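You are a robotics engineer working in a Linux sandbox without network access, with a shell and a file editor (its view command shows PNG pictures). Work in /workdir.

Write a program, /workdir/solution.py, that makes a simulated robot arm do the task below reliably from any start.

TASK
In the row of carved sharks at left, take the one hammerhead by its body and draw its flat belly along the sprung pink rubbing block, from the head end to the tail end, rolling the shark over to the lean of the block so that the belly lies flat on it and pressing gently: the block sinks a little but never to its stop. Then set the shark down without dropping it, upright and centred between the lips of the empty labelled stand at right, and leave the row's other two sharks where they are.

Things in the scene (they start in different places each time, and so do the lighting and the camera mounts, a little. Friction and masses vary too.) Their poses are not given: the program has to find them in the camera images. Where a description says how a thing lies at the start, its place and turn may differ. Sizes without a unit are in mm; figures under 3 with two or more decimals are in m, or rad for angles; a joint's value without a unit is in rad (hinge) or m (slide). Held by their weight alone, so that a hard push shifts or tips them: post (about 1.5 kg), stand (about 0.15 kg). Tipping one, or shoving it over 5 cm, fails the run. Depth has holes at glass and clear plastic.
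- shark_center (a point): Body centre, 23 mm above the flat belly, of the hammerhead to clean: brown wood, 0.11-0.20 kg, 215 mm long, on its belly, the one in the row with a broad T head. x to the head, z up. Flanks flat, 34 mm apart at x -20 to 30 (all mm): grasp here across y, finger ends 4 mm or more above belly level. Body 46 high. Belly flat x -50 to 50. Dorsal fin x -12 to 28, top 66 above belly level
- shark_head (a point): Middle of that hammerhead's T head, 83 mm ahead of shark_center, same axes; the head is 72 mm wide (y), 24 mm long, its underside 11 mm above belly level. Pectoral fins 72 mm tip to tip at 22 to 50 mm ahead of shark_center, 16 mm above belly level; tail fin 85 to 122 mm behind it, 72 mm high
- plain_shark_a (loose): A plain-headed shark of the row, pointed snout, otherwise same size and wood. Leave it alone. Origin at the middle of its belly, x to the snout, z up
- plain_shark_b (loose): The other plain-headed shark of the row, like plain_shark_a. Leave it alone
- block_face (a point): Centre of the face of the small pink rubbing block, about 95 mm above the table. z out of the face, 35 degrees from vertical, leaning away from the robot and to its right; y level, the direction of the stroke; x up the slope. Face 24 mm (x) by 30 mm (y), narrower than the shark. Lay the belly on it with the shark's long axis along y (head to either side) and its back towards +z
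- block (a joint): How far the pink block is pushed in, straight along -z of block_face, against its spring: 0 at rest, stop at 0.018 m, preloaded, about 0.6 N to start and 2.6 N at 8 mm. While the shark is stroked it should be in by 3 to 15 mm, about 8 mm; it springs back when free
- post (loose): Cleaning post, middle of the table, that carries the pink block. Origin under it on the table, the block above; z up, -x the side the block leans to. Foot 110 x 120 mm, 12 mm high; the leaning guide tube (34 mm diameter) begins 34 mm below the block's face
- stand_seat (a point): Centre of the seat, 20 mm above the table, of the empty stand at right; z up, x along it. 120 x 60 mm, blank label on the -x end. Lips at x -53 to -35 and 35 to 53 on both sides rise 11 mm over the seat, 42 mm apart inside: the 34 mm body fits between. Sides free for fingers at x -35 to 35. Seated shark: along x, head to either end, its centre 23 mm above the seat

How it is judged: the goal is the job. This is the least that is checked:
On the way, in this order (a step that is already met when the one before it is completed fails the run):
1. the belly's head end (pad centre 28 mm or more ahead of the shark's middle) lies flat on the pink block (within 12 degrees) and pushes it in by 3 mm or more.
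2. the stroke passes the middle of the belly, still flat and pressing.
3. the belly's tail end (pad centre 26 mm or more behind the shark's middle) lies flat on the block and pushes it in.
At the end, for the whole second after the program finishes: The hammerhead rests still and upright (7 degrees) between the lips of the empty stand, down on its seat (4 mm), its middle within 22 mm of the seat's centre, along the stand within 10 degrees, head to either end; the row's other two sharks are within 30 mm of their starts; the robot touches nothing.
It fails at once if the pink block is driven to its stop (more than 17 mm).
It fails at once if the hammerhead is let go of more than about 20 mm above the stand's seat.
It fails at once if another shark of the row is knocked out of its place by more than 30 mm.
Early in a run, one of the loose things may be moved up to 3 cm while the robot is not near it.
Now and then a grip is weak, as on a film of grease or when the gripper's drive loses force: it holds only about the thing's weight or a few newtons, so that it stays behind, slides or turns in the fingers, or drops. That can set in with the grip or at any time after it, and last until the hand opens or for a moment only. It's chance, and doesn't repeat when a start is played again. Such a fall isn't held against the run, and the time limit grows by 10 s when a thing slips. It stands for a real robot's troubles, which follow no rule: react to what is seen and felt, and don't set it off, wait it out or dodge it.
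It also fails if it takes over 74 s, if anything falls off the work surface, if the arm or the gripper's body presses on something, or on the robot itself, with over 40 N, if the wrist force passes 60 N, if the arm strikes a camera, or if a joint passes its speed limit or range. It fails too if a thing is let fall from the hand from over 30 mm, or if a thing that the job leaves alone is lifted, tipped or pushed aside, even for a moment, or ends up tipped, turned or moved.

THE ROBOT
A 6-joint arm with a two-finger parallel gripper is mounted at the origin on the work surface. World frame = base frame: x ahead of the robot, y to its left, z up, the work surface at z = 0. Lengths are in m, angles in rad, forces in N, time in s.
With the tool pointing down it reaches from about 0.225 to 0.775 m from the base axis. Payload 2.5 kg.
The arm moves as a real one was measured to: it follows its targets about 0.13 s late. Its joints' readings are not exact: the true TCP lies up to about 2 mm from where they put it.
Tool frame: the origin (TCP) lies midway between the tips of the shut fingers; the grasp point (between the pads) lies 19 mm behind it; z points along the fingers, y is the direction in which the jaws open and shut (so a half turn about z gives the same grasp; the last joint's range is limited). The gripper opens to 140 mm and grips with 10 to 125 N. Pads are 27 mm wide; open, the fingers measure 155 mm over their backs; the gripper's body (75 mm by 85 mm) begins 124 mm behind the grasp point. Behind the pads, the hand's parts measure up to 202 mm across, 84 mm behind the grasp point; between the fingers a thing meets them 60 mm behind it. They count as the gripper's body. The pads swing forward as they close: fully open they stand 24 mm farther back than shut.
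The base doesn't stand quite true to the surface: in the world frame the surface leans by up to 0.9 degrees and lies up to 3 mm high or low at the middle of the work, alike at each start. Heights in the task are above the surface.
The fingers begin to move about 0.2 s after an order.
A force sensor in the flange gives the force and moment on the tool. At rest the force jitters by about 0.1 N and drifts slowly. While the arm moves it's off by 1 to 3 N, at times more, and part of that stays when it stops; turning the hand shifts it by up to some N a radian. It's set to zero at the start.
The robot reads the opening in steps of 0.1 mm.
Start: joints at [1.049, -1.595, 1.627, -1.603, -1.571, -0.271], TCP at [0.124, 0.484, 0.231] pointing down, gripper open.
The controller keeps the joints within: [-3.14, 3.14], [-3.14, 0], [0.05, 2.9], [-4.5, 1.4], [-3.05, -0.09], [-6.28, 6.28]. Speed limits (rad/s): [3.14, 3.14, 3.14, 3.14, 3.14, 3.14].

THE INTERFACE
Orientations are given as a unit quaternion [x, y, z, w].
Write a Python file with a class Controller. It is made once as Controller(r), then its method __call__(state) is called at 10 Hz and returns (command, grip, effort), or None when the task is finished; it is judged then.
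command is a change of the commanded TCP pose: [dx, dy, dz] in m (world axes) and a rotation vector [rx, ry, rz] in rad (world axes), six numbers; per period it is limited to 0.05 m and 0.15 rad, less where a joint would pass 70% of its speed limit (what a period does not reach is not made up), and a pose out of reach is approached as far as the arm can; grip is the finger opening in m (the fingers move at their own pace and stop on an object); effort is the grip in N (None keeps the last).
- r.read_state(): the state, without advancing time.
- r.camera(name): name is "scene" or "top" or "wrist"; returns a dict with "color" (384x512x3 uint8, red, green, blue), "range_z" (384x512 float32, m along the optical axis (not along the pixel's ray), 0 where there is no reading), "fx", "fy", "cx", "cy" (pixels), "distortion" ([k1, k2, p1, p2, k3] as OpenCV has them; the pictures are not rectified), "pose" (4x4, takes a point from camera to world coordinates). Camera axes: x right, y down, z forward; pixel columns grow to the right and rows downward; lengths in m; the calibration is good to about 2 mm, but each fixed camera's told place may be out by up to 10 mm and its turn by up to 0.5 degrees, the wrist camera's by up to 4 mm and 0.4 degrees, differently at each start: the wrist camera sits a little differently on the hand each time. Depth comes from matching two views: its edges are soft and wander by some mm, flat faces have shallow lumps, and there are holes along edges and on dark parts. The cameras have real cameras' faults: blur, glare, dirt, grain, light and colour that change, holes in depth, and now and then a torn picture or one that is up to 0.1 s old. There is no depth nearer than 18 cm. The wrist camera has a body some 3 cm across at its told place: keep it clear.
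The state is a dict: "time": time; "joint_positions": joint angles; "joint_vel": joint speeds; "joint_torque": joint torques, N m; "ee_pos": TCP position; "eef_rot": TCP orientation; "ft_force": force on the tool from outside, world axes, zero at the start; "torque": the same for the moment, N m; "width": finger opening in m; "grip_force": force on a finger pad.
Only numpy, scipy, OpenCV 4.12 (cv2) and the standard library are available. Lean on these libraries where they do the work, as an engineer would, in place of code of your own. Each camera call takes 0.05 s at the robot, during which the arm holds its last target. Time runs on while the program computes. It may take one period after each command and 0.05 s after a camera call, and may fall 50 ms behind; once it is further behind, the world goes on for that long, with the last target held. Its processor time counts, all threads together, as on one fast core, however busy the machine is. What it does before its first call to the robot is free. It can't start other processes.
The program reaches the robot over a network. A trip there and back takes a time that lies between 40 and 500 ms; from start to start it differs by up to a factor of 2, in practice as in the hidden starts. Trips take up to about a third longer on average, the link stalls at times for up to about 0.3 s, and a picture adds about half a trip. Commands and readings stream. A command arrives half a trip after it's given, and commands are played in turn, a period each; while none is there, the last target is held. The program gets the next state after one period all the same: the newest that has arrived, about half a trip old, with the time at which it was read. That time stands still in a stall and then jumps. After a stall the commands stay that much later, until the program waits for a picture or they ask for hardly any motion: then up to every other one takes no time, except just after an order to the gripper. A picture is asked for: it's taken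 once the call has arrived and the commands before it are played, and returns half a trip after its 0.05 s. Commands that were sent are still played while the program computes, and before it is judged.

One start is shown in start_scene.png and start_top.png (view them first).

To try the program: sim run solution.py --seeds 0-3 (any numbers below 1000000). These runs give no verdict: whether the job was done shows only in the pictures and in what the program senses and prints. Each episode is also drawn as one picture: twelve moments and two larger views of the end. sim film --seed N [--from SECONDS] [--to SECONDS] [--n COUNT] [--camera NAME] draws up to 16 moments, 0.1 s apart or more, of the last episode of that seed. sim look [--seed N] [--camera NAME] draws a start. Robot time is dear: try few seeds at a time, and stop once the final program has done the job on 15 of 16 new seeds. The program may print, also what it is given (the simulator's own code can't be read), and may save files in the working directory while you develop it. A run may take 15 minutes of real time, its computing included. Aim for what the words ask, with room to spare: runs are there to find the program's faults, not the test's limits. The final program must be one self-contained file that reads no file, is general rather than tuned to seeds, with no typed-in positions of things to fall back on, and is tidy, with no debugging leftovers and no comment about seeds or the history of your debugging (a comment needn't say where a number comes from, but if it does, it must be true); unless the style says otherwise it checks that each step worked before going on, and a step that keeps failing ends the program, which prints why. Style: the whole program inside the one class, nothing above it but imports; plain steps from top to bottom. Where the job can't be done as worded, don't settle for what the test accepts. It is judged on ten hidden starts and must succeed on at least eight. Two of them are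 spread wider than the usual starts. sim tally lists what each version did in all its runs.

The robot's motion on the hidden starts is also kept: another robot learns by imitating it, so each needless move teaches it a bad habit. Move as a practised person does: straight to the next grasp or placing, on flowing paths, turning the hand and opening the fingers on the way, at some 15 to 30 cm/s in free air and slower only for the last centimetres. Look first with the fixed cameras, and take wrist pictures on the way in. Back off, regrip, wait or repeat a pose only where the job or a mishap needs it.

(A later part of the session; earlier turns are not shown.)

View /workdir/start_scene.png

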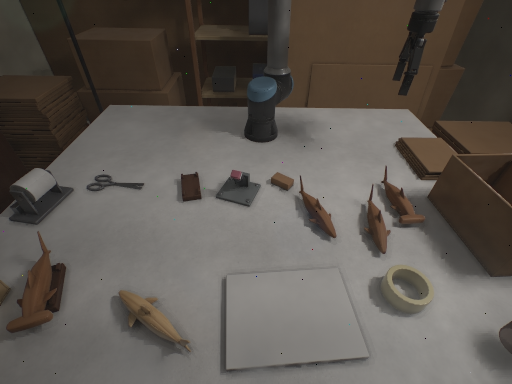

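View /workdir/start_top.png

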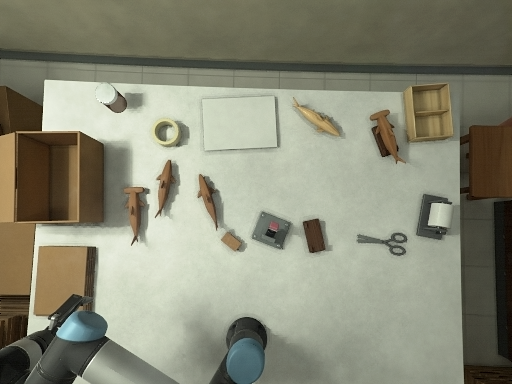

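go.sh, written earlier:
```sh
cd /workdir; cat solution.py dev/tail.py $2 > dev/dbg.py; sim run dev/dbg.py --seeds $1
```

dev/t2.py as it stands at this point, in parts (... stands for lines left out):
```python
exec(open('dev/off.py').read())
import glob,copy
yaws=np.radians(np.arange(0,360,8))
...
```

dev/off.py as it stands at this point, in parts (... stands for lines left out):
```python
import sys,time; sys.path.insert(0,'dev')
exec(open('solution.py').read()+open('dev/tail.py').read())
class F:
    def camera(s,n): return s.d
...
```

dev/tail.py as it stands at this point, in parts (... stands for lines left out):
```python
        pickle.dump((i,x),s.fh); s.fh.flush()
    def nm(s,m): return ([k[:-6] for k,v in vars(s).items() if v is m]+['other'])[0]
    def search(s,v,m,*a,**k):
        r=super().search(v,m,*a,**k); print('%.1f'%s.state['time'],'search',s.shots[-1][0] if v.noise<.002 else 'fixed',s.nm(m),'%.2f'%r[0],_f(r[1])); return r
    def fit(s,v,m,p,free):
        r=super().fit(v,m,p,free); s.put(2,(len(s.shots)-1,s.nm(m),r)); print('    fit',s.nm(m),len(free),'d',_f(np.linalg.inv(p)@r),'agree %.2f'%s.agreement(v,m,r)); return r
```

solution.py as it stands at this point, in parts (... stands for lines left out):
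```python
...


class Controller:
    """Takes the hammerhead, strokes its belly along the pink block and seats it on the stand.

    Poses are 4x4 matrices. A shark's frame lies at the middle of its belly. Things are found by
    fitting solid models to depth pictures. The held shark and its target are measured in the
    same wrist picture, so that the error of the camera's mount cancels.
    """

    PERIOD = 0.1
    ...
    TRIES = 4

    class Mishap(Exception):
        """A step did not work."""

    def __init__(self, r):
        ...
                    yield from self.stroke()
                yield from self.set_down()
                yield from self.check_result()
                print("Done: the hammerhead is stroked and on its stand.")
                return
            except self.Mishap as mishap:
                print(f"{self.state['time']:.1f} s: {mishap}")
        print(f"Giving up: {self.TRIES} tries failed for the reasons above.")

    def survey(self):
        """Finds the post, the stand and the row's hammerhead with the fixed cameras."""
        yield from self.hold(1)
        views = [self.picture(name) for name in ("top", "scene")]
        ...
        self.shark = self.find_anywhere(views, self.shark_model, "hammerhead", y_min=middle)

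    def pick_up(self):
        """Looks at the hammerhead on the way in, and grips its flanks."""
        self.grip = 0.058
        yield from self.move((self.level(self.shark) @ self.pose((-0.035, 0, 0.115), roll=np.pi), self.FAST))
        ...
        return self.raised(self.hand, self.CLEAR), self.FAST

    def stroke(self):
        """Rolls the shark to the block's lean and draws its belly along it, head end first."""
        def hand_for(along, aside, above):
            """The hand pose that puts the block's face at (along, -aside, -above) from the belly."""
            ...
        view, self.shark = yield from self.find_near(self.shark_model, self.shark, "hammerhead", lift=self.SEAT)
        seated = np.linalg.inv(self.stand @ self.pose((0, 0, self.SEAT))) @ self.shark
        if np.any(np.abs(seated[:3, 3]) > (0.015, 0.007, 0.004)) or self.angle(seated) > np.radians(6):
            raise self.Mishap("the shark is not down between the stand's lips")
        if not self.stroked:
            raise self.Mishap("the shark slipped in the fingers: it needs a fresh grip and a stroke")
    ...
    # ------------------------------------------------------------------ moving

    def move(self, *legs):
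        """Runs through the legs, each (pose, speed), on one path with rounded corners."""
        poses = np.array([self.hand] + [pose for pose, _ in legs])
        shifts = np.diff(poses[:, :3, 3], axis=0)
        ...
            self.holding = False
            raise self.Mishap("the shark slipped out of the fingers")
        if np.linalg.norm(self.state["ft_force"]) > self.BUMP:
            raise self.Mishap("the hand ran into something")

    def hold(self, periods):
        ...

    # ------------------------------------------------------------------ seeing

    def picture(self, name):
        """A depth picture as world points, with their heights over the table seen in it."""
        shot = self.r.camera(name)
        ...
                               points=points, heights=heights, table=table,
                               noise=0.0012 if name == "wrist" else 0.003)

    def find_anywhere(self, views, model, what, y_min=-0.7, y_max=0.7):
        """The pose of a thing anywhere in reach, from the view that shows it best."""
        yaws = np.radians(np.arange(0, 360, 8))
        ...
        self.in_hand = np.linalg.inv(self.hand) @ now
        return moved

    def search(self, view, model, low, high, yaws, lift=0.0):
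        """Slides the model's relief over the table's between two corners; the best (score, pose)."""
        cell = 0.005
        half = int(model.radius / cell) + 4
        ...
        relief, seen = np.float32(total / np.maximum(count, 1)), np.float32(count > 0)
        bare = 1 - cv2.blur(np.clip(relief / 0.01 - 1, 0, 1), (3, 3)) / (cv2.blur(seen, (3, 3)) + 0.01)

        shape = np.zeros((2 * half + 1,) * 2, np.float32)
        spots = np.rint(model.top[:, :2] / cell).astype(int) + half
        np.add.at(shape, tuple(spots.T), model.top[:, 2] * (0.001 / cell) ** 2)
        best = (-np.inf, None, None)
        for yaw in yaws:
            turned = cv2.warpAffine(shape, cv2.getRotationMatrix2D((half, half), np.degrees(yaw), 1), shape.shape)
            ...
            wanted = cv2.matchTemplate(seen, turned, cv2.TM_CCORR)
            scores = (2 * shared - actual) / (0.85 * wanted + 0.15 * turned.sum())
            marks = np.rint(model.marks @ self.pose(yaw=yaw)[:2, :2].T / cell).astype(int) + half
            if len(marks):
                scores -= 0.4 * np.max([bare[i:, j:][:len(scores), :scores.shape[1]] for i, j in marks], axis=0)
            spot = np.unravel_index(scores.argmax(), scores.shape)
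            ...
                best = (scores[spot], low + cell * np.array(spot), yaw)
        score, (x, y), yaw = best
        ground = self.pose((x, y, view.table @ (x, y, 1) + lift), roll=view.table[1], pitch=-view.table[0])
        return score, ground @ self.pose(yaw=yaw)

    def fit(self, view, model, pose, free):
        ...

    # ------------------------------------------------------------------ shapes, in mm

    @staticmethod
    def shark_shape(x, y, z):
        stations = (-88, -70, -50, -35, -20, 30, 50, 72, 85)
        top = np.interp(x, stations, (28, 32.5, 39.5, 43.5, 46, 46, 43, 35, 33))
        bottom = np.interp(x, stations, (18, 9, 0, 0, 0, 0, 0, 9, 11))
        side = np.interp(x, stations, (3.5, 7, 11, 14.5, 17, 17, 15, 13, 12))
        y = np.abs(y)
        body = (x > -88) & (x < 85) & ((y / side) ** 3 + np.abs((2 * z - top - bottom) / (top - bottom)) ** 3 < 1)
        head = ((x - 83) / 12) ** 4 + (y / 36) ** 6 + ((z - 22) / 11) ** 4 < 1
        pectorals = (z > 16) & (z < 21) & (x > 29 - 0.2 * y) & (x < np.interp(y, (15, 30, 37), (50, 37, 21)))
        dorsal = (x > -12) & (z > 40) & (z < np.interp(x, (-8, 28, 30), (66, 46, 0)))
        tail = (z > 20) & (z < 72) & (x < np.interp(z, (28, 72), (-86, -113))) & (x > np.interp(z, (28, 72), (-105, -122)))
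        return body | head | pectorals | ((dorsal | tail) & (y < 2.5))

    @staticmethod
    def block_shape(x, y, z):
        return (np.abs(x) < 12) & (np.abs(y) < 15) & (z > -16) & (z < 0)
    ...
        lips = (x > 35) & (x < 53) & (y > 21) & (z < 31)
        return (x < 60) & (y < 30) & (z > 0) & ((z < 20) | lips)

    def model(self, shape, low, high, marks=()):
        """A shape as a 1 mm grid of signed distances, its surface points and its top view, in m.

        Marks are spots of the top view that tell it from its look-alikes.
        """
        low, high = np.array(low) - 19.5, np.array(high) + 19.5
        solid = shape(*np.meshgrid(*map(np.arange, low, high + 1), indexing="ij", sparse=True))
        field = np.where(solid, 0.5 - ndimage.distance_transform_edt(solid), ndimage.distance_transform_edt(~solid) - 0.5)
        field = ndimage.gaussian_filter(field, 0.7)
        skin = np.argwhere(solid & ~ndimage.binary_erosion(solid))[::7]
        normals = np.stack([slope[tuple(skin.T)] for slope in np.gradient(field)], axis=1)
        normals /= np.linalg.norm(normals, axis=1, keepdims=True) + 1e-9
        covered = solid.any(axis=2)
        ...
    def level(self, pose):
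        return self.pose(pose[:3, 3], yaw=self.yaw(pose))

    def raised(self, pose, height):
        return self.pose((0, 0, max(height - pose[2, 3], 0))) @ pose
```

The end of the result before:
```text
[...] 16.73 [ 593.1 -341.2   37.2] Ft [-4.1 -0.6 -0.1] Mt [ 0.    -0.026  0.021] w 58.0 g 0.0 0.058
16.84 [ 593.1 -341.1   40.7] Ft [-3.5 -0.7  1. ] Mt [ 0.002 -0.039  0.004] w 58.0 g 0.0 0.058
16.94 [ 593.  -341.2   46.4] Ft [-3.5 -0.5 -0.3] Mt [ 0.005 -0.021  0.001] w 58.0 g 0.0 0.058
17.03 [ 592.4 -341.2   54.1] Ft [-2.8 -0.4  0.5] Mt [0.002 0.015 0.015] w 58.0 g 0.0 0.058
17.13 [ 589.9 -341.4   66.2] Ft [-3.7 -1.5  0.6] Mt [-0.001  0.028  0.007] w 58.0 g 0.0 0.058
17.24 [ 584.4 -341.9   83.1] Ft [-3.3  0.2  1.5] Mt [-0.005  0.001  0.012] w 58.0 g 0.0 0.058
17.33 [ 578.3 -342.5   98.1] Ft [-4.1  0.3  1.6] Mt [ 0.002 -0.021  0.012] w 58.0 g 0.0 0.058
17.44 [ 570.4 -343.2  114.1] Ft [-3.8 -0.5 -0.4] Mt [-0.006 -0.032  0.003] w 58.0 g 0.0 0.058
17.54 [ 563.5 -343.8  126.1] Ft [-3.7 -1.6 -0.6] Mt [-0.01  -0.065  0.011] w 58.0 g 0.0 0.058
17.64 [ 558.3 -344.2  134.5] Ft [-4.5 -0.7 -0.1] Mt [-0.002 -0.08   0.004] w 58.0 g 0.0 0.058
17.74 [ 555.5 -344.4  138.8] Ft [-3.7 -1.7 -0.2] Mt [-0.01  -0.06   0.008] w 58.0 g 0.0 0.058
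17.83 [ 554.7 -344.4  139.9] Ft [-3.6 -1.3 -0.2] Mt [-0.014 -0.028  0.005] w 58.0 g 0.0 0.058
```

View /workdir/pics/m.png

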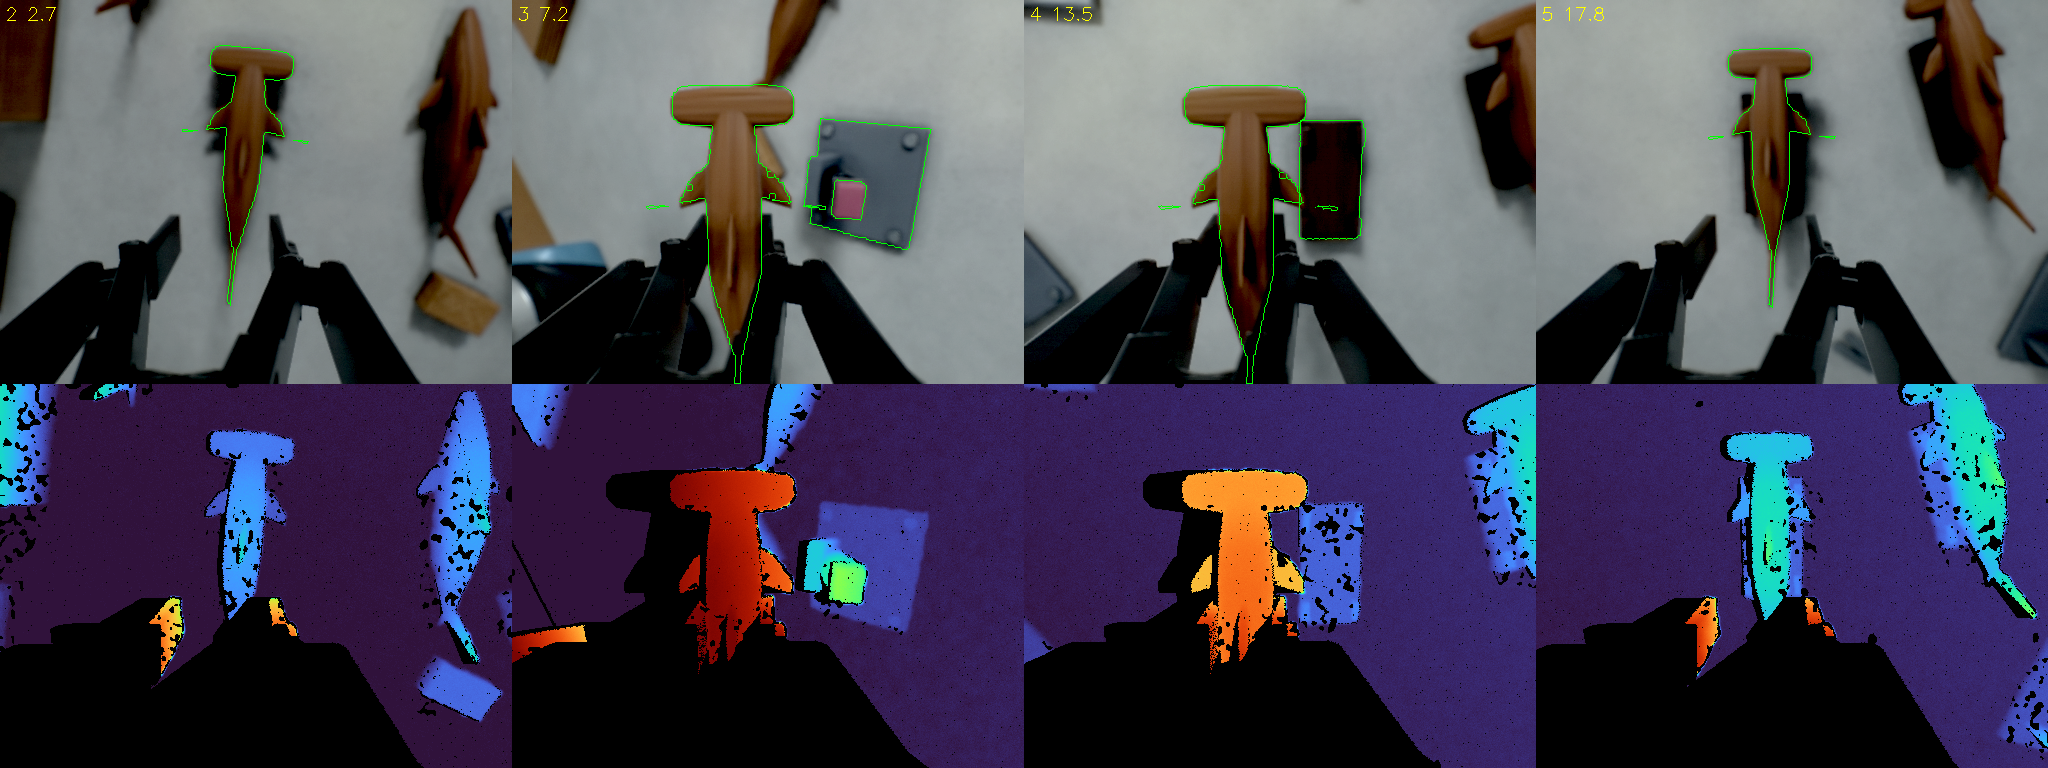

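```bash
cd /workdir; sed -i 's/pectorals = (z > 16) & (z < 21) &/pectorals = (z > 16) \& (z < 21) \& (y < 36) \&/' solution.py; cat > dev/t3.py <<'E'
exec(open('dev/off.py').read())
S,L,Fi=load(44210); m=c.shark_model
g=np.argwhere(m.field<0); print('com',g.mean(0)+m.low*1000)
for i in (2,3,4,5):
    v=pic('wrist',S[i][1]); p=[p for j,n,p in Fi if j==i and n=='shark'][-1]
    c.fit(v,m,p,[0,1,2,3,4,5])
    q=c.apply(np.linalg.inv(p),v.points); q=q[(abs(q[:,1])<.009)&(abs(q[:,1])>.004)&(q[:,2]>.02)&(q[:,2]<.05)]; d=c.distance(m,q)
    print([(x,round(float(np.median(d[abs(q[:,0]*1000-x)<3]))*1000,1)) for x in range(-10,95,6)])
E
python3 dev/t3.py 2>/dev/null
```

```text
com [15.31579423  0.         22.73026223]
    fit shark 6 d [0.3, -0.1, 0.4, -0.1, 0.7, 0.0] agree 0.99
[(-10, -0.1), (-4, 0.3), (2, -0.0), (8, -0.0), (14, -0.0), (20, -0.1), (26, -0.5), (32, 0.0), (38, 0.2), (44, 0.3), (50, 0.4), (56, 0.5), (62, 0.3), (68, 0.4), (74, 0.0), (80, -0.6), (86, -0.4), (92, -0.5)]
    fit shark 6 d [-0.5, -0.4, 1.1, 0.0, 1.1, 0.5] agree 0.99
[(-10, 1.6), (-4, 0.0), (2, 0.1), (8, 0.2), (14, 0.1), (20, 0.2), (26, 0.0), (32, 0.0), (38, -0.0), (44, 0.2), (50, 0.5), (56, 0.5), (62, 0.4), (68, 0.3), (74, -0.1), (80, -0.2), (86, -0.1), (92, -0.9)]
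    fit shark 6 d [-0.4, -0.0, 1.0, 0.2, 1.1, 0.2] agree 0.98
[(-10, nan), (-4, 0.2), (2, 0.2), (8, 0.1), (14, 0.2), (20, 0.1), (26, 0.0), (32, 0.1), (38, 0.3), (44, 0.2), (50, 0.5), (56, 0.5), (62, 0.4), (68, 0.4), (74, -0.1), (80, -0.4), (86, -0.3), (92, -0.9)]
    fit shark 6 d [0.5, 0.3, 0.4, 0.4, 0.8, -0.1] agree 0.98
[(-10, -0.0), (-4, -0.0), (2, -0.1), (8, -0.0), (14, -0.0), (20, -0.1), (26, -0.2), (32, -0.1), (38, 0.1), (44, 0.3), (50, 0.6), (56, 0.6), (62, 0.4), (68, 0.2), (74, 0.0), (80, -0.4), (86, -0.5), (92, -0.8)]
```

```bash
cd /workdir; cat > dev/new_top.py <<'E'
from types import SimpleNamespace

import cv2
import numpy as np
from scipy import ndimage
from scipy.spatial.transform import Rotation


class Controller:
    """Takes the hammerhead, strokes its belly along the pink block and seats it on the stand.

    Poses are 4x4 matrices. The shark's frame lies at the middle of its belly, the post's and the
    stand's on the table. Things are found by fitting solid models to depth pictures. The held shark
    and its target are measured in the same wrist picture, so the camera mount's error cancels.
    """

    PERIOD = 0.1
    FAST, NEAR, SLOW = 0.27, 0.14, 0.04     # m/s: in free air, near things, in contact
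    TURN = 1.1                              # rad/s
    BLEND = 0.6                             # s over which one leg of a path flows into the next
    EFFORT = 40.0                           # N of grip
    BUMP = 20.0                             # N at the wrist that count as running into something
    BODY, OPEN = 0.034, 0.058               # width of the shark, and of the fingers around it
    GRASP = (0.002, 0.0, 0.010)             # TCP in the shark's frame
    CLEAR = 0.128                           # height that clears the sharks and the post
    SEAT = 0.020                            # height of the stand's seat
    LEAN = np.radians(35)                   # of the block's face
    PRESS = 0.008                           # how far the block is pushed in
    STROKE = 0.040                          # reach of the stroke to either side of the belly's middle
    TRIES = 5

    class Mishap(Exception):
        """A step did not work."""

    def __init__(self, r):
        cv2.setNumThreads(1)
        self.r = r
        self.face_on_post = self.pose((0, 0, 0.095), pitch=-self.LEAN)
        self.shark_model = self.model("hammerhead", self.shark_shape, (-125, -38, 0), (97, 38, 74),
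                                      marks=[(83, 26), (83, -26)])
        self.post_model = self.model("post", self.post_shape, (-36, -61, 0), (76, 61, 104))
        self.block_model = self.model("block", self.block_shape, (-13, -16, -17), (13, 16, 1))
        self.stand_model = self.model("empty stand", self.stand_shape, (-61, -31, 0), (61, 31, 32))
        self.rays = {}
        self.shark = self.post = self.stand = self.in_hand = None
        self.holding = self.stroked = False
        self.steps = self.job()

    def __call__(self, state):
        self.state = state
        command = next(self.steps, None)
        return None if command is None else (command, self.grip, self.EFFORT)

    # ------------------------------------------------------------------ the job

    def job(self):
        """The steps in order. Each yields one motion command a period, or raises a Mishap."""
        self.hand = self.measured_hand()
        self.grip = self.state["width"]
        for _ in range(self.TRIES):
            try:
                if self.shark is None:
                    self.survey()
                else:
                    yield from self.recover()
                if not self.holding:
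                    yield from self.pick_up()
                if not self.stroked:
                    yield from self.stroke()
                yield from self.set_down()
                yield from self.check_result()
                print("Done: the hammerhead is stroked and on its stand.")
                return
            except self.Mishap as mishap:
                print(f"At {self.state['time']:.1f} s: {mishap}.")
        print(f"Giving up: {self.TRIES} tries failed for the reasons above.")

    def survey(self):
        """Finds the post, the stand and the row's hammerhead with the fixed cameras."""
        self.first_views = views = [self.picture("top"), self.picture("scene")]
        self.find_post_and_stand(views)
        if self.post is None or self.stand is None:
            raise self.Mishap("the fixed cameras do not show the post and the empty stand")
        self.shark = self.find_anywhere(views, self.shark_model, 0.55, y_min=self.post[1, 3])
        if self.shark is None:
            raise self.Mishap("the fixed cameras show no hammerhead in the row")

    def pick_up(self):
        """Looks at the hammerhead on the way in, and grips its flanks."""
        self.grip = self.OPEN
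        view = yield from self.look_at_shark()
        if self.shark[2, 2] < 0.6:
            yield from self.roll_upright()
            view = yield from self.look_at_shark()
            if self.shark[2, 2] < 0.6:
                raise self.Mishap("the shark still lies on its side")
        self.grip = self.opening_between_neighbours(view)
        grasp = self.shark @ self.pose(self.GRASP, roll=np.pi)
        yield from self.take(grasp, self.BODY)
        self.in_hand = np.linalg.inv(grasp) @ self.shark
        self.held_width = self.state["width"]
        self.holding, self.slipped = True, False

    def stroke(self):
        """Rolls the shark to the block's lean and draws its belly along it, head end first."""
        view, self.post = yield from self.look_at(self.post_model, self.post, self.post_lookout)
        self.measure_in_hand(view)
        if self.slipped:
            return                          # it gets a fresh grip on the stand first
        face = self.fit(view, self.block_model, self.post @ self.face_on_post, free=[0, 1, 2])
        if self.agreement(view, self.block_model, face) < 0.7:
            raise self.Mishap("the wrist camera does not show the block")

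        free, pressed = [], []
        for command in self.move((self.on_face(face, self.STROKE, 0, 0.018), self.NEAR),
                                 (self.on_face(face, self.STROKE, 0, -self.PRESS), self.SLOW),
                                 (self.on_face(face, -self.STROKE, 0, -self.PRESS), self.SLOW),
                                 (self.on_face(face, -self.STROKE, 0, 0.004), self.SLOW),
                                 (self.on_face(face, -self.STROKE, 0.015, 0.050), self.NEAR),
                                 (self.stand_lookout(self.stand), self.FAST)):
            yield command
            gap = (np.linalg.inv(face) @ self.measured_hand() @ self.in_hand)[:3, 3]
            if gap[2] < -0.8 * self.PRESS:
                pressed.append(self.state["ft_force"] @ face[:3, 2])
            elif 0.001 < gap[2] < 0.045:
                free.append(self.state["ft_force"] @ face[:3, 2])
        if not pressed or np.mean(pressed) - np.mean(free) < 0.8:
            raise self.Mishap("the block was not felt under the belly")
        self.stroked = True

    def set_down(self):
        """Lowers the shark between the stand's lips and lets go."""
        view, self.stand = yield from self.look_at(self.stand_model, self.stand, self.stand_lookout)
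        self.measure_in_hand(view)
        if self.slipped:
            self.stroked = False
        seated = self.stand @ self.pose((0, 0, self.SEAT)) @ np.linalg.inv(self.in_hand)
        yield from self.move((self.pose((0, 0, 0.085)) @ seated, self.FAST),
                             (self.pose((0, 0, 0.016)) @ seated, self.NEAR),
                             (seated, 0.6 * self.SLOW))
        yield from self.let_go(self.OPEN)

    def check_result(self):
        """Draws the hand back and looks at how the shark sits."""
        yield from self.look_at_shark()
        seated = np.linalg.inv(self.stand @ self.pose((0, 0, self.SEAT))) @ self.shark
        if np.any(np.abs(seated[:3, 3]) > (0.015, 0.007, 0.0035)) or self.angle(seated) > np.radians(6):
            raise self.Mishap("the shark is not down between the stand's lips")
        if not self.stroked:
            raise self.Mishap("the shark moved in the fingers, so it needs a fresh grip and a sure stroke")

    # ------------------------------------------------------------------ after a mishap

    def recover(self):
        """Gets the hand clear and finds out where things are now."""
        yield from self.wait_for(lambda s: np.linalg.norm(s["ee_pos"] - self.hand[:3, 3]) < 0.003)
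        if np.linalg.norm(self.state["ft_force"]) > 0.5 * self.BUMP:
            yield from self.move((self.hand @ self.pose((0, 0, -0.03)), self.NEAR), guarded=False)
        if self.holding:
            yield from self.move(*self.lift_off(), guarded=False)
            self.held_width = self.state["width"]
            self.holding = self.held_width > 0.002
        if self.holding:
            self.find_post_and_stand([self.picture("top"), self.picture("scene")])
        elif not self.shark_in_view:
            self.grip = max(self.OPEN, self.state["width"])
            yield from self.wait_for(lambda s: s["width"] > self.OPEN - 0.005)
            yield from self.move(*self.lift_off())
            self.find_fallen_shark()

    def roll_upright(self):
        """Takes a shark that lies on its side by belly and back, and rolls it past its balance."""
        side = np.sign(self.shark[2, 1])
        grasp = self.shark @ self.pose((-0.030, -side * 0.008, 0.023), roll=side * np.pi / 2)
        self.grip = 0.075
        yield from self.take(grasp, 0.045)
        rolled = self.level(self.shark) @ self.pose(roll=side * np.radians(50))
        skin = self.shark_model.skin
        rolled[:3, 3] += self.apply(self.shark, skin).mean(axis=0) - self.apply(rolled, skin).mean(axis=0)
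        rolled[2, 3] += self.apply(self.shark, skin)[:, 2].min() - self.apply(rolled, skin)[:, 2].min() + 0.003
        release = rolled @ np.linalg.inv(self.shark) @ grasp
        up = self.pose((0, 0, 0.02))
        yield from self.move((up @ grasp, self.NEAR), (up @ release, self.NEAR), (release, self.SLOW))
        yield from self.let_go(0.070)
        yield from self.move((release @ self.pose((0, 0, -0.06)), 2 * self.SLOW))

    # ------------------------------------------------------------------ hand poses

    def shark_lookout(self):
        return self.level(self.shark) @ self.pose((-0.035, 0, 0.115), roll=np.pi)

    def post_lookout(self, post):
        """On the way down to the block, which is seen beside the held shark."""
        return self.above_all(self.on_face(post @ self.face_on_post, self.STROKE, 0.072, 0.048))

    def stand_lookout(self, stand):
        """Short of the stand, which is seen beside the held shark."""
        return self.above_all(stand @ self.pose((-0.015, 0.090, 0), roll=np.pi))

    def on_face(self, face, along, uphill, out):
        """Puts the belly's point `along` ahead of its middle at (uphill, 0, out) from the face."""
        return face @ self.pose((uphill, along, out), yaw=-np.pi / 2) @ np.linalg.inv(self.in_hand)

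    def above_all(self, hand):
        """The pose, raised if need be until the held shark clears what stands on the table."""
        lowest = self.apply(hand @ self.in_hand, self.shark_model.skin)[:, 2].min()
        return self.pose((0, 0, max(self.CLEAR - lowest, 0))) @ hand

    def lift_off(self):
        """The leg that takes a low hand straight up before it travels, if it needs one."""
        rise = 0.9 * self.CLEAR - self.hand[2, 3]
        return [(self.pose((0, 0, rise)) @ self.hand, 0.8 * self.FAST)] if rise > 0.015 else []

    # ------------------------------------------------------------------ moving and gripping

    def move(self, *legs, guarded=True):
        """Runs through the legs, each (pose, speed), on one path with rounded corners."""
        if not legs:
            return
        poses = np.array([self.hand] + [pose for pose, _ in legs])
        shifts = np.diff(poses[:, :3, 3], axis=0)
        attitudes = Rotation.from_matrix(poses[:, :3, :3])
        turns = (attitudes[1:] * attitudes[:-1].inv()).as_rotvec()
        spans = np.maximum(np.linalg.norm(shifts, axis=1) / [speed for _, speed in legs],
                           np.linalg.norm(turns, axis=1) / self.TURN) + 1e-9
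        if spans.sum() < 0.02:
            return
        starts = np.cumsum(spans) - spans
        delays, window = np.linspace(0, self.BLEND, 31)[:, None], np.sin(np.linspace(0, np.pi, 31))
        for tick in range(1, int(np.ceil((spans.sum() + self.BLEND) / self.PERIOD)) + 1):
            done = window @ np.clip((tick * self.PERIOD - delays - starts) / spans, 0, 1) / window.sum()
            target = poses[0].copy()
            target[:3, 3] += done @ shifts
            for turn in Rotation.from_rotvec(done[:, None] * turns).as_matrix():
                target[:3, :3] = turn @ target[:3, :3]
            turn = Rotation.from_matrix(target[:3, :3] @ self.hand[:3, :3].T).as_rotvec()
            shift = target[:3, 3] - self.hand[:3, 3]
            self.hand, self.shark_in_view = target, False
            yield np.r_[shift, turn]
            if guarded:
                self.feel()

    def feel(self):
        if self.holding:
            if self.state["width"] < max(self.held_width - 0.004, 0.002):
                raise self.Mishap("the shark slipped from between the pads")
            self.shark = self.measured_hand() @ self.in_hand
        if np.linalg.norm(self.state["ft_force"]) > self.BUMP:
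            raise self.Mishap("the hand ran into something")

    def take(self, grasp, width):
        """Comes in along the fingers and closes them on a part of the shark of this width."""
        yield from self.move((grasp @ self.pose((0, 0, -0.065)), self.FAST),
                             (grasp @ self.pose((0, 0, -0.015)), self.NEAR),
                             (grasp, 2 * self.SLOW))
        self.grip = 0.0
        yield from self.wait_for(lambda s: s["width"] < width + 0.003 and s["grip_force"] > 0.5 * self.EFFORT)
        if abs(self.state["width"] - width) > 0.005:
            raise self.Mishap("the fingers did not close on the shark's body")
        if self.state["grip_force"] < 0.5 * self.EFFORT:
            raise self.Mishap("the grip has no force")

    def let_go(self, opening):
        self.holding, self.grip = False, opening
        if not (yield from self.wait_for(lambda s: s["width"] > opening - 0.018)):
            raise self.Mishap("the fingers did not open")

    def wait_for(self, condition):
        """Holds still until the state meets the condition, for 2 s at most."""
        for _ in range(20):
            yield np.zeros(6)
            if condition(self.state):
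                return True
        return False

    def measured_hand(self):
        hand = self.pose(self.state["ee_pos"])
        hand[:3, :3] = Rotation.from_quat(self.state["eef_rot"]).as_matrix()
        return hand

    # ------------------------------------------------------------------ finding things

    def find_post_and_stand(self, views):
        """Updates those of the two that the fixed cameras show."""
        post = self.find_anywhere(views, self.post_model, 0.78)
        if post is not None:
            self.post = post
        stand = self.find_anywhere(views, self.stand_model, 0.79)
        if stand is not None:
            self.stand = stand if stand[0, 0] > 0 else stand @ self.pose(yaw=np.pi)

    def find_anywhere(self, views, model, least_score, y_min=-0.7):
        """The rough pose of a thing within reach that two views best agree on, or None."""
        found = []
        for view, other in (views, views[::-1]):
            score, pose = self.search(view, model, (0.2, y_min), (0.8, 0.7), np.radians(np.arange(0, 360, 8)))
            if score > least_score:
                found.append((score + self.search_near(other, model, pose, 0.035)[0], score, pose))
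        if not found:
            return None
        best = max(found, key=lambda entry: entry[0])[2]
        same = [entry for entry in found if np.linalg.norm((entry[2] - best)[:2, 3]) < 0.05]
        return max(same, key=lambda entry: entry[1])[2]

    def find_fallen_shark(self):
        """Looks for the shark among what is new on the table, around where it was last known."""
        found = []
        for first in self.first_views:
            view = self.picture(first.name)
            unchanged = np.abs(view.depth - first.depth)[view.depth > 0] < 0.010
            elsewhere = self.distance(self.shark_model, self.apply(np.linalg.inv(self.first_shark), view.points)) > 0.018
            view.heights[unchanged & elsewhere] = 0
            found.append(self.find_lying_shark(view, 0.25))
        score, pose = max(found, key=lambda entry: entry[0])
        if score > 0.4:
            self.shark = pose

    def find_lying_shark(self, view, reach):
        """The best (score, pose) of the shark on its belly or either side, on the table or the stand."""
        model, place, found = self.shark_model, self.shark[:2, 3], []
        for lift, roll in ((0, 0), (self.SEAT, 0), (0, 2.1), (0, -2.1), (0, 0.6), (0, -0.6)):
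            score, pose = self.search(view, model, place - reach, place + reach, np.radians(np.arange(0, 360, 10)), lift, roll)
            pose = self.fit(view, model, pose, free=[0, 1, 2, 3, 4, 5])
            found.append((self.agreement(view, model, pose) if score > 0.3 else 0, pose))
        return max(found, key=lambda entry: entry[0])

    def look_at_shark(self):
        """Goes to the lookout over the shark and measures how it lies; returns the view."""
        model = self.shark_model
        yield from self.move(*self.lift_off(), (self.shark_lookout(), self.FAST))
        on_stand = np.linalg.norm((self.shark - self.stand)[:2, 3]) < 0.04
        for _ in range(2):
            view = yield from self.wrist_picture()
            score, pose = self.search_near(view, model, self.shark, 0.06, self.SEAT * on_stand)
            pose = self.fit(view, model, pose, free=[0, 1, 2, 5])
            tilted = self.fit(view, model, pose, free=[0, 1, 2, 3, 4, 5])
            if self.angle(np.linalg.inv(pose) @ tilted) > np.radians(3):
                pose = tilted
            score = self.agreement(view, model, pose) if score > 0.6 else 0
            if score < 0.9:
                score, pose = max((score, pose), self.find_lying_shark(view, 0.08), key=lambda entry: entry[0])
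            if score > 0.85:
                self.shark, self.shark_in_view = pose, True
                return view
        self.shark_in_view = False
        raise self.Mishap("the wrist camera does not show the hammerhead")

    def look_at(self, model, guess, lookout):
        """Carries the shark to a thing's lookout and measures the thing; returns (view, pose)."""
        for _ in range(3):
            yield from self.move(*self.lift_off(), (lookout(guess), self.FAST))
            view = yield from self.wrist_picture()
            score, pose = self.search_near(view, model, guess, 0.06)
            pose = self.fit(view, model, pose, free=[0, 1, 2, 5])
            if score > 0.5 and self.agreement(view, model, pose) > 0.8:
                under_shark = (guess - pose)[:3, 3] @ self.hand[:3, 1]
                if under_shark < 0.03:
                    return view, pose
                guess = pose
        raise self.Mishap(f"the wrist camera does not show the {model.name}")

    def measure_in_hand(self, view):
        """Measures the shark in the hand anew, and notes if it has slid or turned there."""
        model, before = self.shark_model, self.hand @ self.in_hand
        now = self.fit(view, model, before, free=[0, 1, 2, 4])
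        if self.agreement(view, model, now) < 0.9:
            pads = self.pose((0, 0, 0.025))
            starts = [before @ self.pose((0, 0, -sunk)) @ pads @ self.pose(pitch=pitch) @ np.linalg.inv(pads)
                      for sunk in (0, 0.02, 0.04) for pitch in np.radians((-20, 0, 20, 40, 60))]
            fits = [now] + [self.fit(view, model, start, free=[0, 1, 2, 4]) for start in starts]
            now = max(fits, key=lambda pose: self.agreement(view, model, pose))
            if self.agreement(view, model, now) < 0.7:
                raise self.Mishap("the wrist camera does not show the shark in the hand")
        change = np.linalg.inv(before) @ now
        if self.angle(change) > np.radians(3) or np.hypot(0.5 * change[0, 3], change[2, 3]) > 0.003:
            self.slipped = True
        self.in_hand = np.linalg.inv(self.hand) @ now

    def opening_between_neighbours(self, view):
        """The opening that leaves a finger as much room to the shark as to whatever lies beside it."""
        x, y, z = self.apply(np.linalg.inv(self.shark), view.points).T
        beside = np.sort(np.abs(y[(np.abs(x) < 0.017) & (np.abs(y) > 0.027) & (z > 0.008) & (z < 0.075)]))
        room = beside[15] if len(beside) > 15 else np.inf
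        return float(np.clip(room + self.BODY / 2 - 0.008, 0.046, self.OPEN))

    # ------------------------------------------------------------------ pictures and model fitting

    def wrist_picture(self):
        """A wrist picture, taken once the arm has come to rest."""
        yield np.zeros(6)
        yield from self.wait_for(lambda s: np.linalg.norm(s["ee_pos"] - self.hand[:3, 3]) < 0.015)
        view = self.picture("wrist")
        self.state = self.r.read_state()
        if np.linalg.norm(self.state["ee_pos"] - self.hand[:3, 3]) > 0.001 and np.abs(self.state["joint_vel"]).max() < 0.01:
            self.hand = self.measured_hand()
        self.feel()
        return view

E
python3 - <<'E'
s=open('solution.py').read()
pic=s[s.index("    def picture("):s.index("    def find_anywhere")]
rest=s[s.index("    def search("):s.index("\n    def raised")]
near='''    def search_near(self, view, model, guess, reach, lift=0.0):
        yaws = self.yaw(guess) + np.radians(np.arange(-30, 31, 6))
        return self.search(view, model, guess[:2, 3] - reach, guess[:2, 3] + reach, yaws, lift)

'''
s=open('dev/new_top.py').read()+pic+near+rest
def rep(a,b):
    global s
    assert a in s,a
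    s=s.replace(a,b)
rep("yaws, lift=0.0):\n        \"\"\"Slides","yaws, lift=0.0, roll=0.0):\n        \"\"\"Slides")
rep("""        shape = np.zeros((2 * half + 1,) * 2, np.float32)
        spots = np.rint(model.top[:, :2] / cell).astype(int) + half
        np.add.at(shape, tuple(spots.T), model.top[:, 2] * (0.001 / cell) ** 2)
""","""        rest = self.pose(roll=roll)
        rest[2, 3] = 0.0005 - self.apply(rest, model.shell)[:, 2].min()
        shell = self.apply(rest, model.shell)
        fine = np.zeros((3 * (2 * half + 1),) * 2, np.float32)
        spots = np.rint(3 * shell[:, :2] / cell).astype(int) + 3 * half + 1
        np.maximum.at(fine, tuple(spots.T), np.float32(shell[:, 2]))
        shape = cv2.resize(fine, (2 * half + 1,) * 2, interpolation=cv2.INTER_AREA)

""")
rep("if len(marks):","if len(marks) and not roll:")
rep("return score, ground @ self.pose(yaw=yaw)","return score, ground @ self.pose(yaw=yaw) @ rest")
rep("def model(self, shape,","def model(self, name, shape,")
rep("signed distances, its surface points and its top view, in m.","signed distances and as surface points (all, and a sample), in m.")
rep("spots of the top view that","spots, seen from above, that")
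rep("        skin = np.argwhere(solid & ~ndimage.binary_erosion(solid))[::7]\n","        shell = np.argwhere(solid & ~ndimage.binary_erosion(solid))\n        skin = shell[::7]\n")
a=s.index("        covered = ");b=s.index("    @staticmethod\n    def distance")
s=s[:a]+"""        shell, skin = (shell + low) / 1000, (skin + low) / 1000
        return SimpleNamespace(name=name, field=field / 1000, low=low / 1000, high=high / 1000,
                               shell=shell, skin=skin, normals=normals, marks=np.reshape(marks, (-1, 2)) / 1000,
                               radius=np.hypot(shell[:, 0], shell[:, 1]).max())

"""+s[b:]
rep("(28, 32.5, 39.5, 43.5, 46, 46, 43, 35, 33)","(28, 32.5, 39.5, 43.5, 46, 46, 43.2, 35, 32)")
rep("((z - 22) / 11) ** 4","((z - 21.6) / 10.6) ** 4")
rep("self.holding = self.stroked = False","self.first_views = self.first_shark = self.held_width = None\n        self.holding = self.slipped = self.stroked = self.shark_in_view = False")
rep("self.shark = self.find_anywhere(views, self.shark_model, 0.55","self.shark = self.first_shark = self.find_anywhere(views, self.shark_model, 0.55")
open('solution.py','w').write(s)
t=open('dev/tail.py').read()
t=t.replace("r=super().search(v,m,*a,**k); print('%.1f'%s.state['time'],'search',s.shots[-1][0] if v.noise<.002 else 'fixed',s.nm(m),'%.2f'%r[0],_f(r[1])); return r",
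"r=super().search(v,m,*a,**k)\n        if s.shark is not None or s.quiet: print('%.1f'%s.state['time'],'search',v.name,s.nm(m),'%.2f'%r[0],_f(r[1]))\n        return r")
t+='''    def opening_between_neighbours(s,v):
        o=super().opening_between_neighbours(v); print('    opening %.3f'%o); return o
'''
open('dev/tail.py','w').write(t)
open('dev/go.sh','w').write('''cd /workdir; cat solution.py dev/tail.py $2 | sed 's/^        if not pressed or/        print("    PRESS",np.round([np.mean(p)-np.mean(free) for p in [pressed]+np.array_split(pressed,3)],2))\\n&/' > dev/dbg.py; sim run dev/dbg.py --seeds $1 | tee -a dev/all.log
''')
E
python3 dev/t3.py 2>/dev/null | grep fit; python3 dev/t2.py | head -24; sh dev/go.sh 2-5
```

```text
    fit shark 6 d [-0.0, -0.1, 0.4, -0.2, 0.3, 0.0] agree 0.99
    fit shark 6 d [-0.7, -0.2, 0.7, 0.1, 0.3, 0.4] agree 0.99
    fit shark 6 d [-0.7, 0.1, 0.6, 0.3, 0.3, 0.0] agree 0.99
    fit shark 6 d [0.2, 0.1, 0.4, 0.0, 0.3, 0.0] agree 0.99
cap_127310.pkl  top    | 0.93 (0.72)  545   40  144 | 0.89 (0.72)  480 -225 -176 | 0.83 (0.57)  480  365   -8
cap_127310.pkl  scene  | 0.85 (0.71)  545   35  144 | 0.92 (0.76)  485 -230 -176 | 0.67 (0.50)  470  360   -0
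cap_168592.pkl  top    | 0.93 (0.69)  535   45  136 | 0.91 (0.73)  430 -265   -8 | 0.81 (0.57)  510  380   -8
cap_168592.pkl  scene  | 0.85 (0.72)  535   50  136 | 0.87 (0.76)  430 -255   -8 | 0.76 (0.51)  500  390   -8
cap_44210.pkl   top    | 0.93 (0.69)  450   20  128 | 0.90 (0.74)  585 -325    8 | 0.73 (0.49)  430  375   16
cap_44210.pkl   scene  | 0.84 (0.70)  460    5  136 | 0.91 (0.76)  595 -340    8 | 0.68 (0.51)  430  355   16
cap_489248.pkl  top    | 0.92 (0.72)  540   25  136 | 0.91 (0.73)  525 -200  -16 | 0.77 (0.63)  515  295   -0
cap_489248.pkl  scene  | 0.84 (0.70)  535   35  136 | 0.90 (0.76)  525 -190  -16 | 0.69 (0.49)  505  305    8
cap_495106.pkl  top    | 0.92 (0.70)  580 -115  136 | 0.90 (0.73)  630 -290  168 | 0.75 (0.63)  525  390    0
cap_495106.pkl  scene  | 0.88 (0.71)  585 -110  136 | 0.92 (0.76)  640 -285  168 | 0.66 (0.44)  520  390    0
cap_596283.pkl  top    | 0.94 (0.71)  470  -20  160 | 0.91 (0.74)  625 -285  -16 | 0.76 (0.62)  505  410   -8
cap_596283.pkl  scene  | 0.85 (0.71)  460  -25  160 | 0.90 (0.76)  610 -285  -16 | 0.71 (0.46)  485  415   -8
cap_833338.pkl  top    | 0.93 (0.71)  415 -210  152 | 0.93 (0.76)  455 -330   16 | 0.86 (0.59)  370  245   -8
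cap_833338.pkl  scene  | 0.84 (0.71)  425 -215  152 | 0.90 (0.76)  460 -335   16 | 0.73 (0.56)  365  240   -8
cap_911208.pkl  top    | 0.91 (0.69)  535  -20  168 | 0.92 (0.75)  515 -370 -176 | 0.81 (0.49)  570  235   -8
cap_911208.pkl  scene  | 0.85 (0.70)  535  -20  168 | 0.91 (0.75)  520 -375    8 | 0.82 (0.46)  560  240   -8
cap_917906.pkl  top    | 0.91 (0.72)  600  -90  168 | 0.89 (0.73)  560 -280   -8 | 0.81 (0.56)  525  375   -8
cap_917906.pkl  scene  | 0.87 (0.71)  595  -85  168 | 0.90 (0.76)  555 -270   -8 | 0.74 (0.51)  515  385   -8
cap_925776.pkl  top    | 0.90 (0.70)  580 -160  168 | 0.89 (0.73)  465 -400  176 | 0.73 (0.51)  535  220   -8
cap_925776.pkl  scene  | 0.86 (0.72)  570 -155  168 | 0.88 (0.76)  455 -390   -8 | 0.83 (0.47)  515  225   -8
cap_982143.pkl  top    | 0.93 (0.70)  615  -10  160 | 0.90 (0.73)  420 -220 -176 | 0.79 (0.64)  550  325    8
cap_982143.pkl  scene  | 0.88 (0.69)  600  -15  152 | 0.90 (0.76)  410 -220 -168 | 0.78 (0.49)  525  320    8
cap_989464.pkl  top    | 0.92 (0.72)  485 -135  136 | 0.88 (0.74)  550 -410 -168 | 0.78 (0.55)  530  215    8
cap_989464.pkl  scene  | 0.85 (0.71)  490 -130  128 | 0.91 (0.76)  555 -405   16 | 0.79 (0.60)  525  220    8
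seed 2: ran (21.44 s, 1.02 s of it while the program computed)
  peaks (forces smoothed over 0.04 s; joint_speed as a share of its limit): {'wrist_N': 7.39, 'joint_speed': 0.48}
  printed:
    file 925776
    3.7 search wrist shark 0.87 [535.0, 245.0, -0.6, -0.3, -0.6, -8.0]
        fit shark 4 d [-2.6, 0.2, 0.5, 0.0, 0.0, -1.1] agree 0.99
        fit shark 6 d [0.2, -0.0, 0.2, -0.2, 0.4, -0.1] agree 0.99
        opening 0.049
    9.0 search wrist post 0.93 [570.0, -165.0, 0.6, 0.4, 0.9, 168.0]
        fit post 4 d [-2.7, 0.5, 0.1, 0.0, 0.0, -1.9] agree 0.97
        fit shark 4 d [-0.2, -1.2, -0.1, 0.0, 0.3, 0.0] agree 0.99
        fit block 3 d [-1.3, -0.3, 0.6, 0.0, 0.0, -0.0] agree 0.94
        PRESS [2.02 2.5  2.62 0.8 ]
    15.5 search wrist stand 0.95 [450.0, -400.0, 2.8, -0.7, -0.5, -4.0]
        fit stand 4 d [2.0, -0.4, -0.0, 0.0, 0.0, -1.1] agree 0.97
        fit shark 4 d [0.1, 0.3, -0.1, 0.0, -0.0, 0.0] agree 0.99
    19.9 search wrist shark 0.94 [451.8, -400.2, 22.3, -0.7, -0.5, -5.1]
        fit shark 4 d [-0.1, -1.5, 0.4, 0.0, 0.0, 0.4] agree 0.99
        fit shark 6 d [0.1, -0.1, 0.1, -0.1, 0.3, 0.0] agree 0.98
    Done: the hammerhead is stroked and on its stand.
seed 3: ran (20.65 s, 1.04 s of it while the program computed)
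  peaks (forces smoothed over 0.04 s; joint_speed as a share of its limit): {'wrist_N': 4.25, 'joint_speed': 0.47}
  printed:
    file 489248
    3.7 search wrist shark 0.93 [515.0, 305.0, 3.0, -0.0, -0.4, -0.0]
        fit shark 4 d [-0.2, -1.1, 0.2, 0.0, 0.0, 1.9] agree 0.99
        fit shark 6 d [0.1, -0.0, 0.1, -0.0, 0.2, 0.0] agree 0.99
        opening 0.058
    8.4 search wrist post 0.89 [520.0, 30.0, 3.3, 0.0, 0.5, 142.0]
        fit post 4 d [1.0, 0.3, -0.1, 0.0, 0.0, -4.3] agree 0.99
        fit shark 4 d [0.2, -0.5, -0.4, 0.0, 0.4, 0.0] agree 0.99
        fit block 3 d [-0.9, -0.4, 0.4, 0.0, 0.0, -0.0] agree 0.94
        PRESS [2.27 2.16 2.25 2.42]
    14.7 search wrist stand 0.90 [520.0, -190.0, 5.4, -0.1, -0.5, -16.0]
        fit stand 4 d [5.8, -0.2, -0.2, 0.0, 0.0, -1.2] agree 0.97
        fit shark 4 d [-0.4, 0.3, -0.1, 0.0, -0.1, 0.0] agree 0.99
    19.1 search wrist shark 0.94 [525.2, -191.6, 25.6, -0.1, -0.5, -17.2]
        fit shark 4 d [0.3, -0.3, 0.1, 0.0, 0.0, 0.1] agree 0.99
        fit shark 6 d [0.1, -0.2, 0.1, -0.3, 0.2, 0.1] agree 0.98
    Done: the hammerhead is stroked and on its stand.
seed 4: ran (33.73 s, 1.57 s of it while the program computed)
  peaks (forces smoothed over 0.04 s; joint_speed as a share of its limit): {'wrist_N': 3.22, 'joint_speed': 0.47}
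  printed:
    file 911208
    3.8 search wrist shark 0.92 [575.0, 240.0, -0.8, -0.1, -0.5, -8.0]
        fit shark 4 d [-0.2, -2.1, 0.2, 0.0, 0.0, -1.4] agree 0.99
        fit shark 6 d [0.2, 0.1, 0.1, 0.2, 0.3, -0.0] agree 0.99
        opening 0.058
    9.1 search wrist post 0.92 [530.0, -10.0, -0.2, 0.2, 0.6, 162.0]
        fit post 4 d [-1.5, -2.9, -0.1, 0.0, 0.0, 2.5] agree 0.97
        fit shark 4 d [-0.2, -0.4, -24.4, 0.0, 0.3, 0.0] agree 0.98
    11.6 search wrist stand 0.96 [525.0, -375.0, 2.5, -0.5, -0.3, 10.0]
        fit stand 4 d [-0.5, 1.6, -0.2, 0.0, 0.0, -2.5] agree 0.95
        fit shark 4 d [0.1, 0.4, -0.2, 0.0, -0.0, -0.0] agree 0.98
    16.0 search wrist shark 0.95 [524.0, -373.3, 22.1, -0.5, -0.3, 7.5]
        fit shark 4 d [-0.4, -0.7, 0.1, 0.0, 0.0, 0.5] agree 0.99
        fit shark 6 d [0.2, -0.1, 0.1, -0.1, 0.2, -0.0] agree 0.99
    At 16.0 s: the shark moved in the fingers, so it needs a fresh grip and a sure stroke.
    16.7 search wrist shark 0.94 [523.8, -374.1, 22.2, -0.5, -0.3, 7.9]
        fit shark 4 d [0.2, -0.2, 0.1, 0.0, 0.0, 0.1] agree 0.99
        fit shark 6 d [0.0, -0.0, 0.1, -0.3, 0.2, -0.1] agree 0.99
        opening 0.058
    21.5 search wrist post 0.93 [532.3, -7.7, -0.1, 0.2, 0.6, 164.5]
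        fit post 4 d [0.1, -0.4, -0.0, 0.0, 0.0, 1.1] agree 0.97
        fit shark 4 d [0.4, -0.5, -0.2, -0.0, 0.4, 0.0] agree 0.99
        fit block 3 d [-1.1, 0.1, 0.3, -0.0, 0.0, -0.0] agree 0.94
        PRESS [2.33 2.48 2.24 2.25]
    27.9 search wrist stand 0.95 [524.3, -373.6, 2.4, -0.5, -0.3, 7.5]
        fit stand 4 d [0.2, 0.2, -0.2, 0.0, 0.0, 0.0] agree 0.96
        fit shark 4 d [0.2, 0.3, -0.2, 0.0, -0.1, -0.0] agree 0.99
    32.2 search wrist shark 0.95 [524.2, -373.0, 22.2, -0.5, -0.3, 7.5]
        fit shark 4 d [-0.5, -0.7, 0.1, 0.0, 0.0, 0.4] agree 0.98
        fit shark 6 d [0.2, -0.2, 0.2, -0.4, 0.3, -0.0] agree 0.98
    Done: the hammerhead is stroked and on its stand.
seed 5: ran (31.98 s, 2.17 s of it while the program computed)
  peaks (forces smoothed over 0.04 s; joint_speed as a share of its limit): {'wrist_N': 20.91, 'joint_speed': 0.5}
  printed:
    file 127310
    3.3 search wrist shark 0.94 [480.0, 365.0, -3.8, -0.1, -0.6, -8.0]
        fit shark 4 d [-1.5, -0.6, 0.6, 0.0, 0.0, 2.9] agree 0.99
        fit shark 6 d [0.2, -0.2, 0.2, -0.4, 0.3, 0.1] agree 0.99
        opening 0.058
    8.2 search wrist post 0.91 [545.0, 40.0, -3.0, 0.1, 0.7, 144.0]
        fit post 4 d [-2.7, -0.2, 0.1, 0.0, 0.0, -2.3] agree 0.98
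        fit shark 4 d [-6.5, -4.2, 41.3, 0.0, 20.5, -0.0] agree 0.00
        fit shark 4 d [-23.0, -3.5, 56.4, 0.0, 38.2, 0.0] agree 0.01
        fit shark 4 d [-6.5, -4.2, 41.3, 0.0, 20.5, -0.0] agree 0.00
        fit shark 4 d [20.4, -1.5, -31.5, 0.0, -19.6, 0.0] agree 0.99
        fit shark 4 d [39.0, -1.5, -20.8, 0.0, -39.6, -0.0] agree 0.99
        fit shark 4 d [27.8, -3.7, 3.6, 0.0, -12.9, -0.0] agree 0.29
        fit shark 4 d [-3.0, -3.8, -6.5, 0.0, -11.7, -0.0] agree 0.01
        fit shark 4 d [-0.5, -1.4, -15.0, 0.0, 0.5, -0.0] agree 0.99
        fit shark 4 d [13.4, -1.5, -12.9, -0.0, -19.6, -0.0] agree 0.99
        fit shark 4 d [25.3, -1.4, -5.9, 0.0, -39.1, -0.0] agree 0.99
        fit shark 4 d [34.1, -1.5, 4.3, -0.0, -58.8, 0.0] agree 0.99
        fit shark 4 d [-7.0, -1.5, 6.1, 0.0, 20.4, -0.0] agree 0.98
        fit shark 4 d [-0.3, -1.4, 4.9, 0.0, 0.5, -0.0] agree 0.99
        fit shark 4 d [6.0, -1.5, 6.1, 0.0, -18.6, -0.0] agree 0.99
        fit shark 4 d [12.1, -1.4, 9.2, -0.0, -38.7, -0.0] agree 0.99
        fit shark 4 d [27.4, -1.4, 31.4, 0.0, -55.2, -0.0] agree 0.59
    11.1 search wrist stand 0.93 [485.0, -230.0, -0.9, -0.5, -0.5, 4.0]
        fit stand 4 d [1.1, 2.7, 0.1, 0.0, 0.0, -2.1] agree 0.98
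        fit shark 4 d [0.1, 0.2, -0.1, 0.0, -0.8, -0.0] agree 0.98
    15.1 search wrist shark 0.92 [485.8, -227.1, 19.1, -0.5, -0.5, 1.9]
        fit shark 4 d [0.6, -1.0, 0.7, 0.0, 0.0, 0.1] agree 0.99
        fit shark 6 d [0.2, -0.0, 0.2, -0.1, 0.3, 0.0] agree 0.98
    At 15.1 s: the shark moved in the fingers, so it needs a fresh grip and a sure stroke.
    15.7 search wrist shark 0.94 [486.4, -228.0, 19.1, -0.5, -0.5, 2.0]
        fit shark 4 d [-0.0, 0.0, 0.7, 0.0, 0.0, -0.1] agree 0.98
        fit shark 6 d [0.0, 0.0, 0.2, 0.0, 0.4, 0.0] agree 0.99
        opening 0.058
    20.2 search wrist post 0.91 [547.3, 38.6, -3.0, 0.0, 0.7, 141.7]
        fit post 4 d [0.2, -0.7, 0.0, 0.0, 0.0, 0.7] agree 0.98
        fit shark 4 d [-1.8, -1.4, -1.0, 0.0, 2.5, 0.0] agree 1.00
        fit block 3 d [-0.7, -0.2, 0.9, -0.0, 0.0, -0.0] agree 0.97
        PRESS [2.12 2.25 2.26 1.82]
    26.2 search wrist stand 0.92 [480.9, -232.2, -0.7, -0.5, -0.5, 1.9]
        fit stand 4 d [4.6, 4.7, 0.0, 0.0, 0.0, 0.3] agree 0.97
        fit shark 4 d [-0.1, 0.2, 0.1, 0.0, 0.2, -0.0] agree 0.99
    30.5 search wrist shark 0.94 [485.5, -227.5, 19.1, -0.6, -0.5, 2.3]
        fit shark 4 d [-0.3, -1.0, 0.7, 0.0, 0.0, 0.1] agree 0.99
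        fit shark 6 d [0.2, -0.4, 0.2, -0.6, 0.4, 0.4] agree 0.99
    Done: the hammerhead is stroked and on its stand.
seed 2 drawn, picture: /workdir/pics/film_20_2.png
seed 3 drawn, picture: /workdir/pics/film_20_3.png
seed 4 drawn, picture: /workdir/pics/film_20_4.png
seed 5 drawn, picture: /workdir/pics/film_20_5.png
4 run
```

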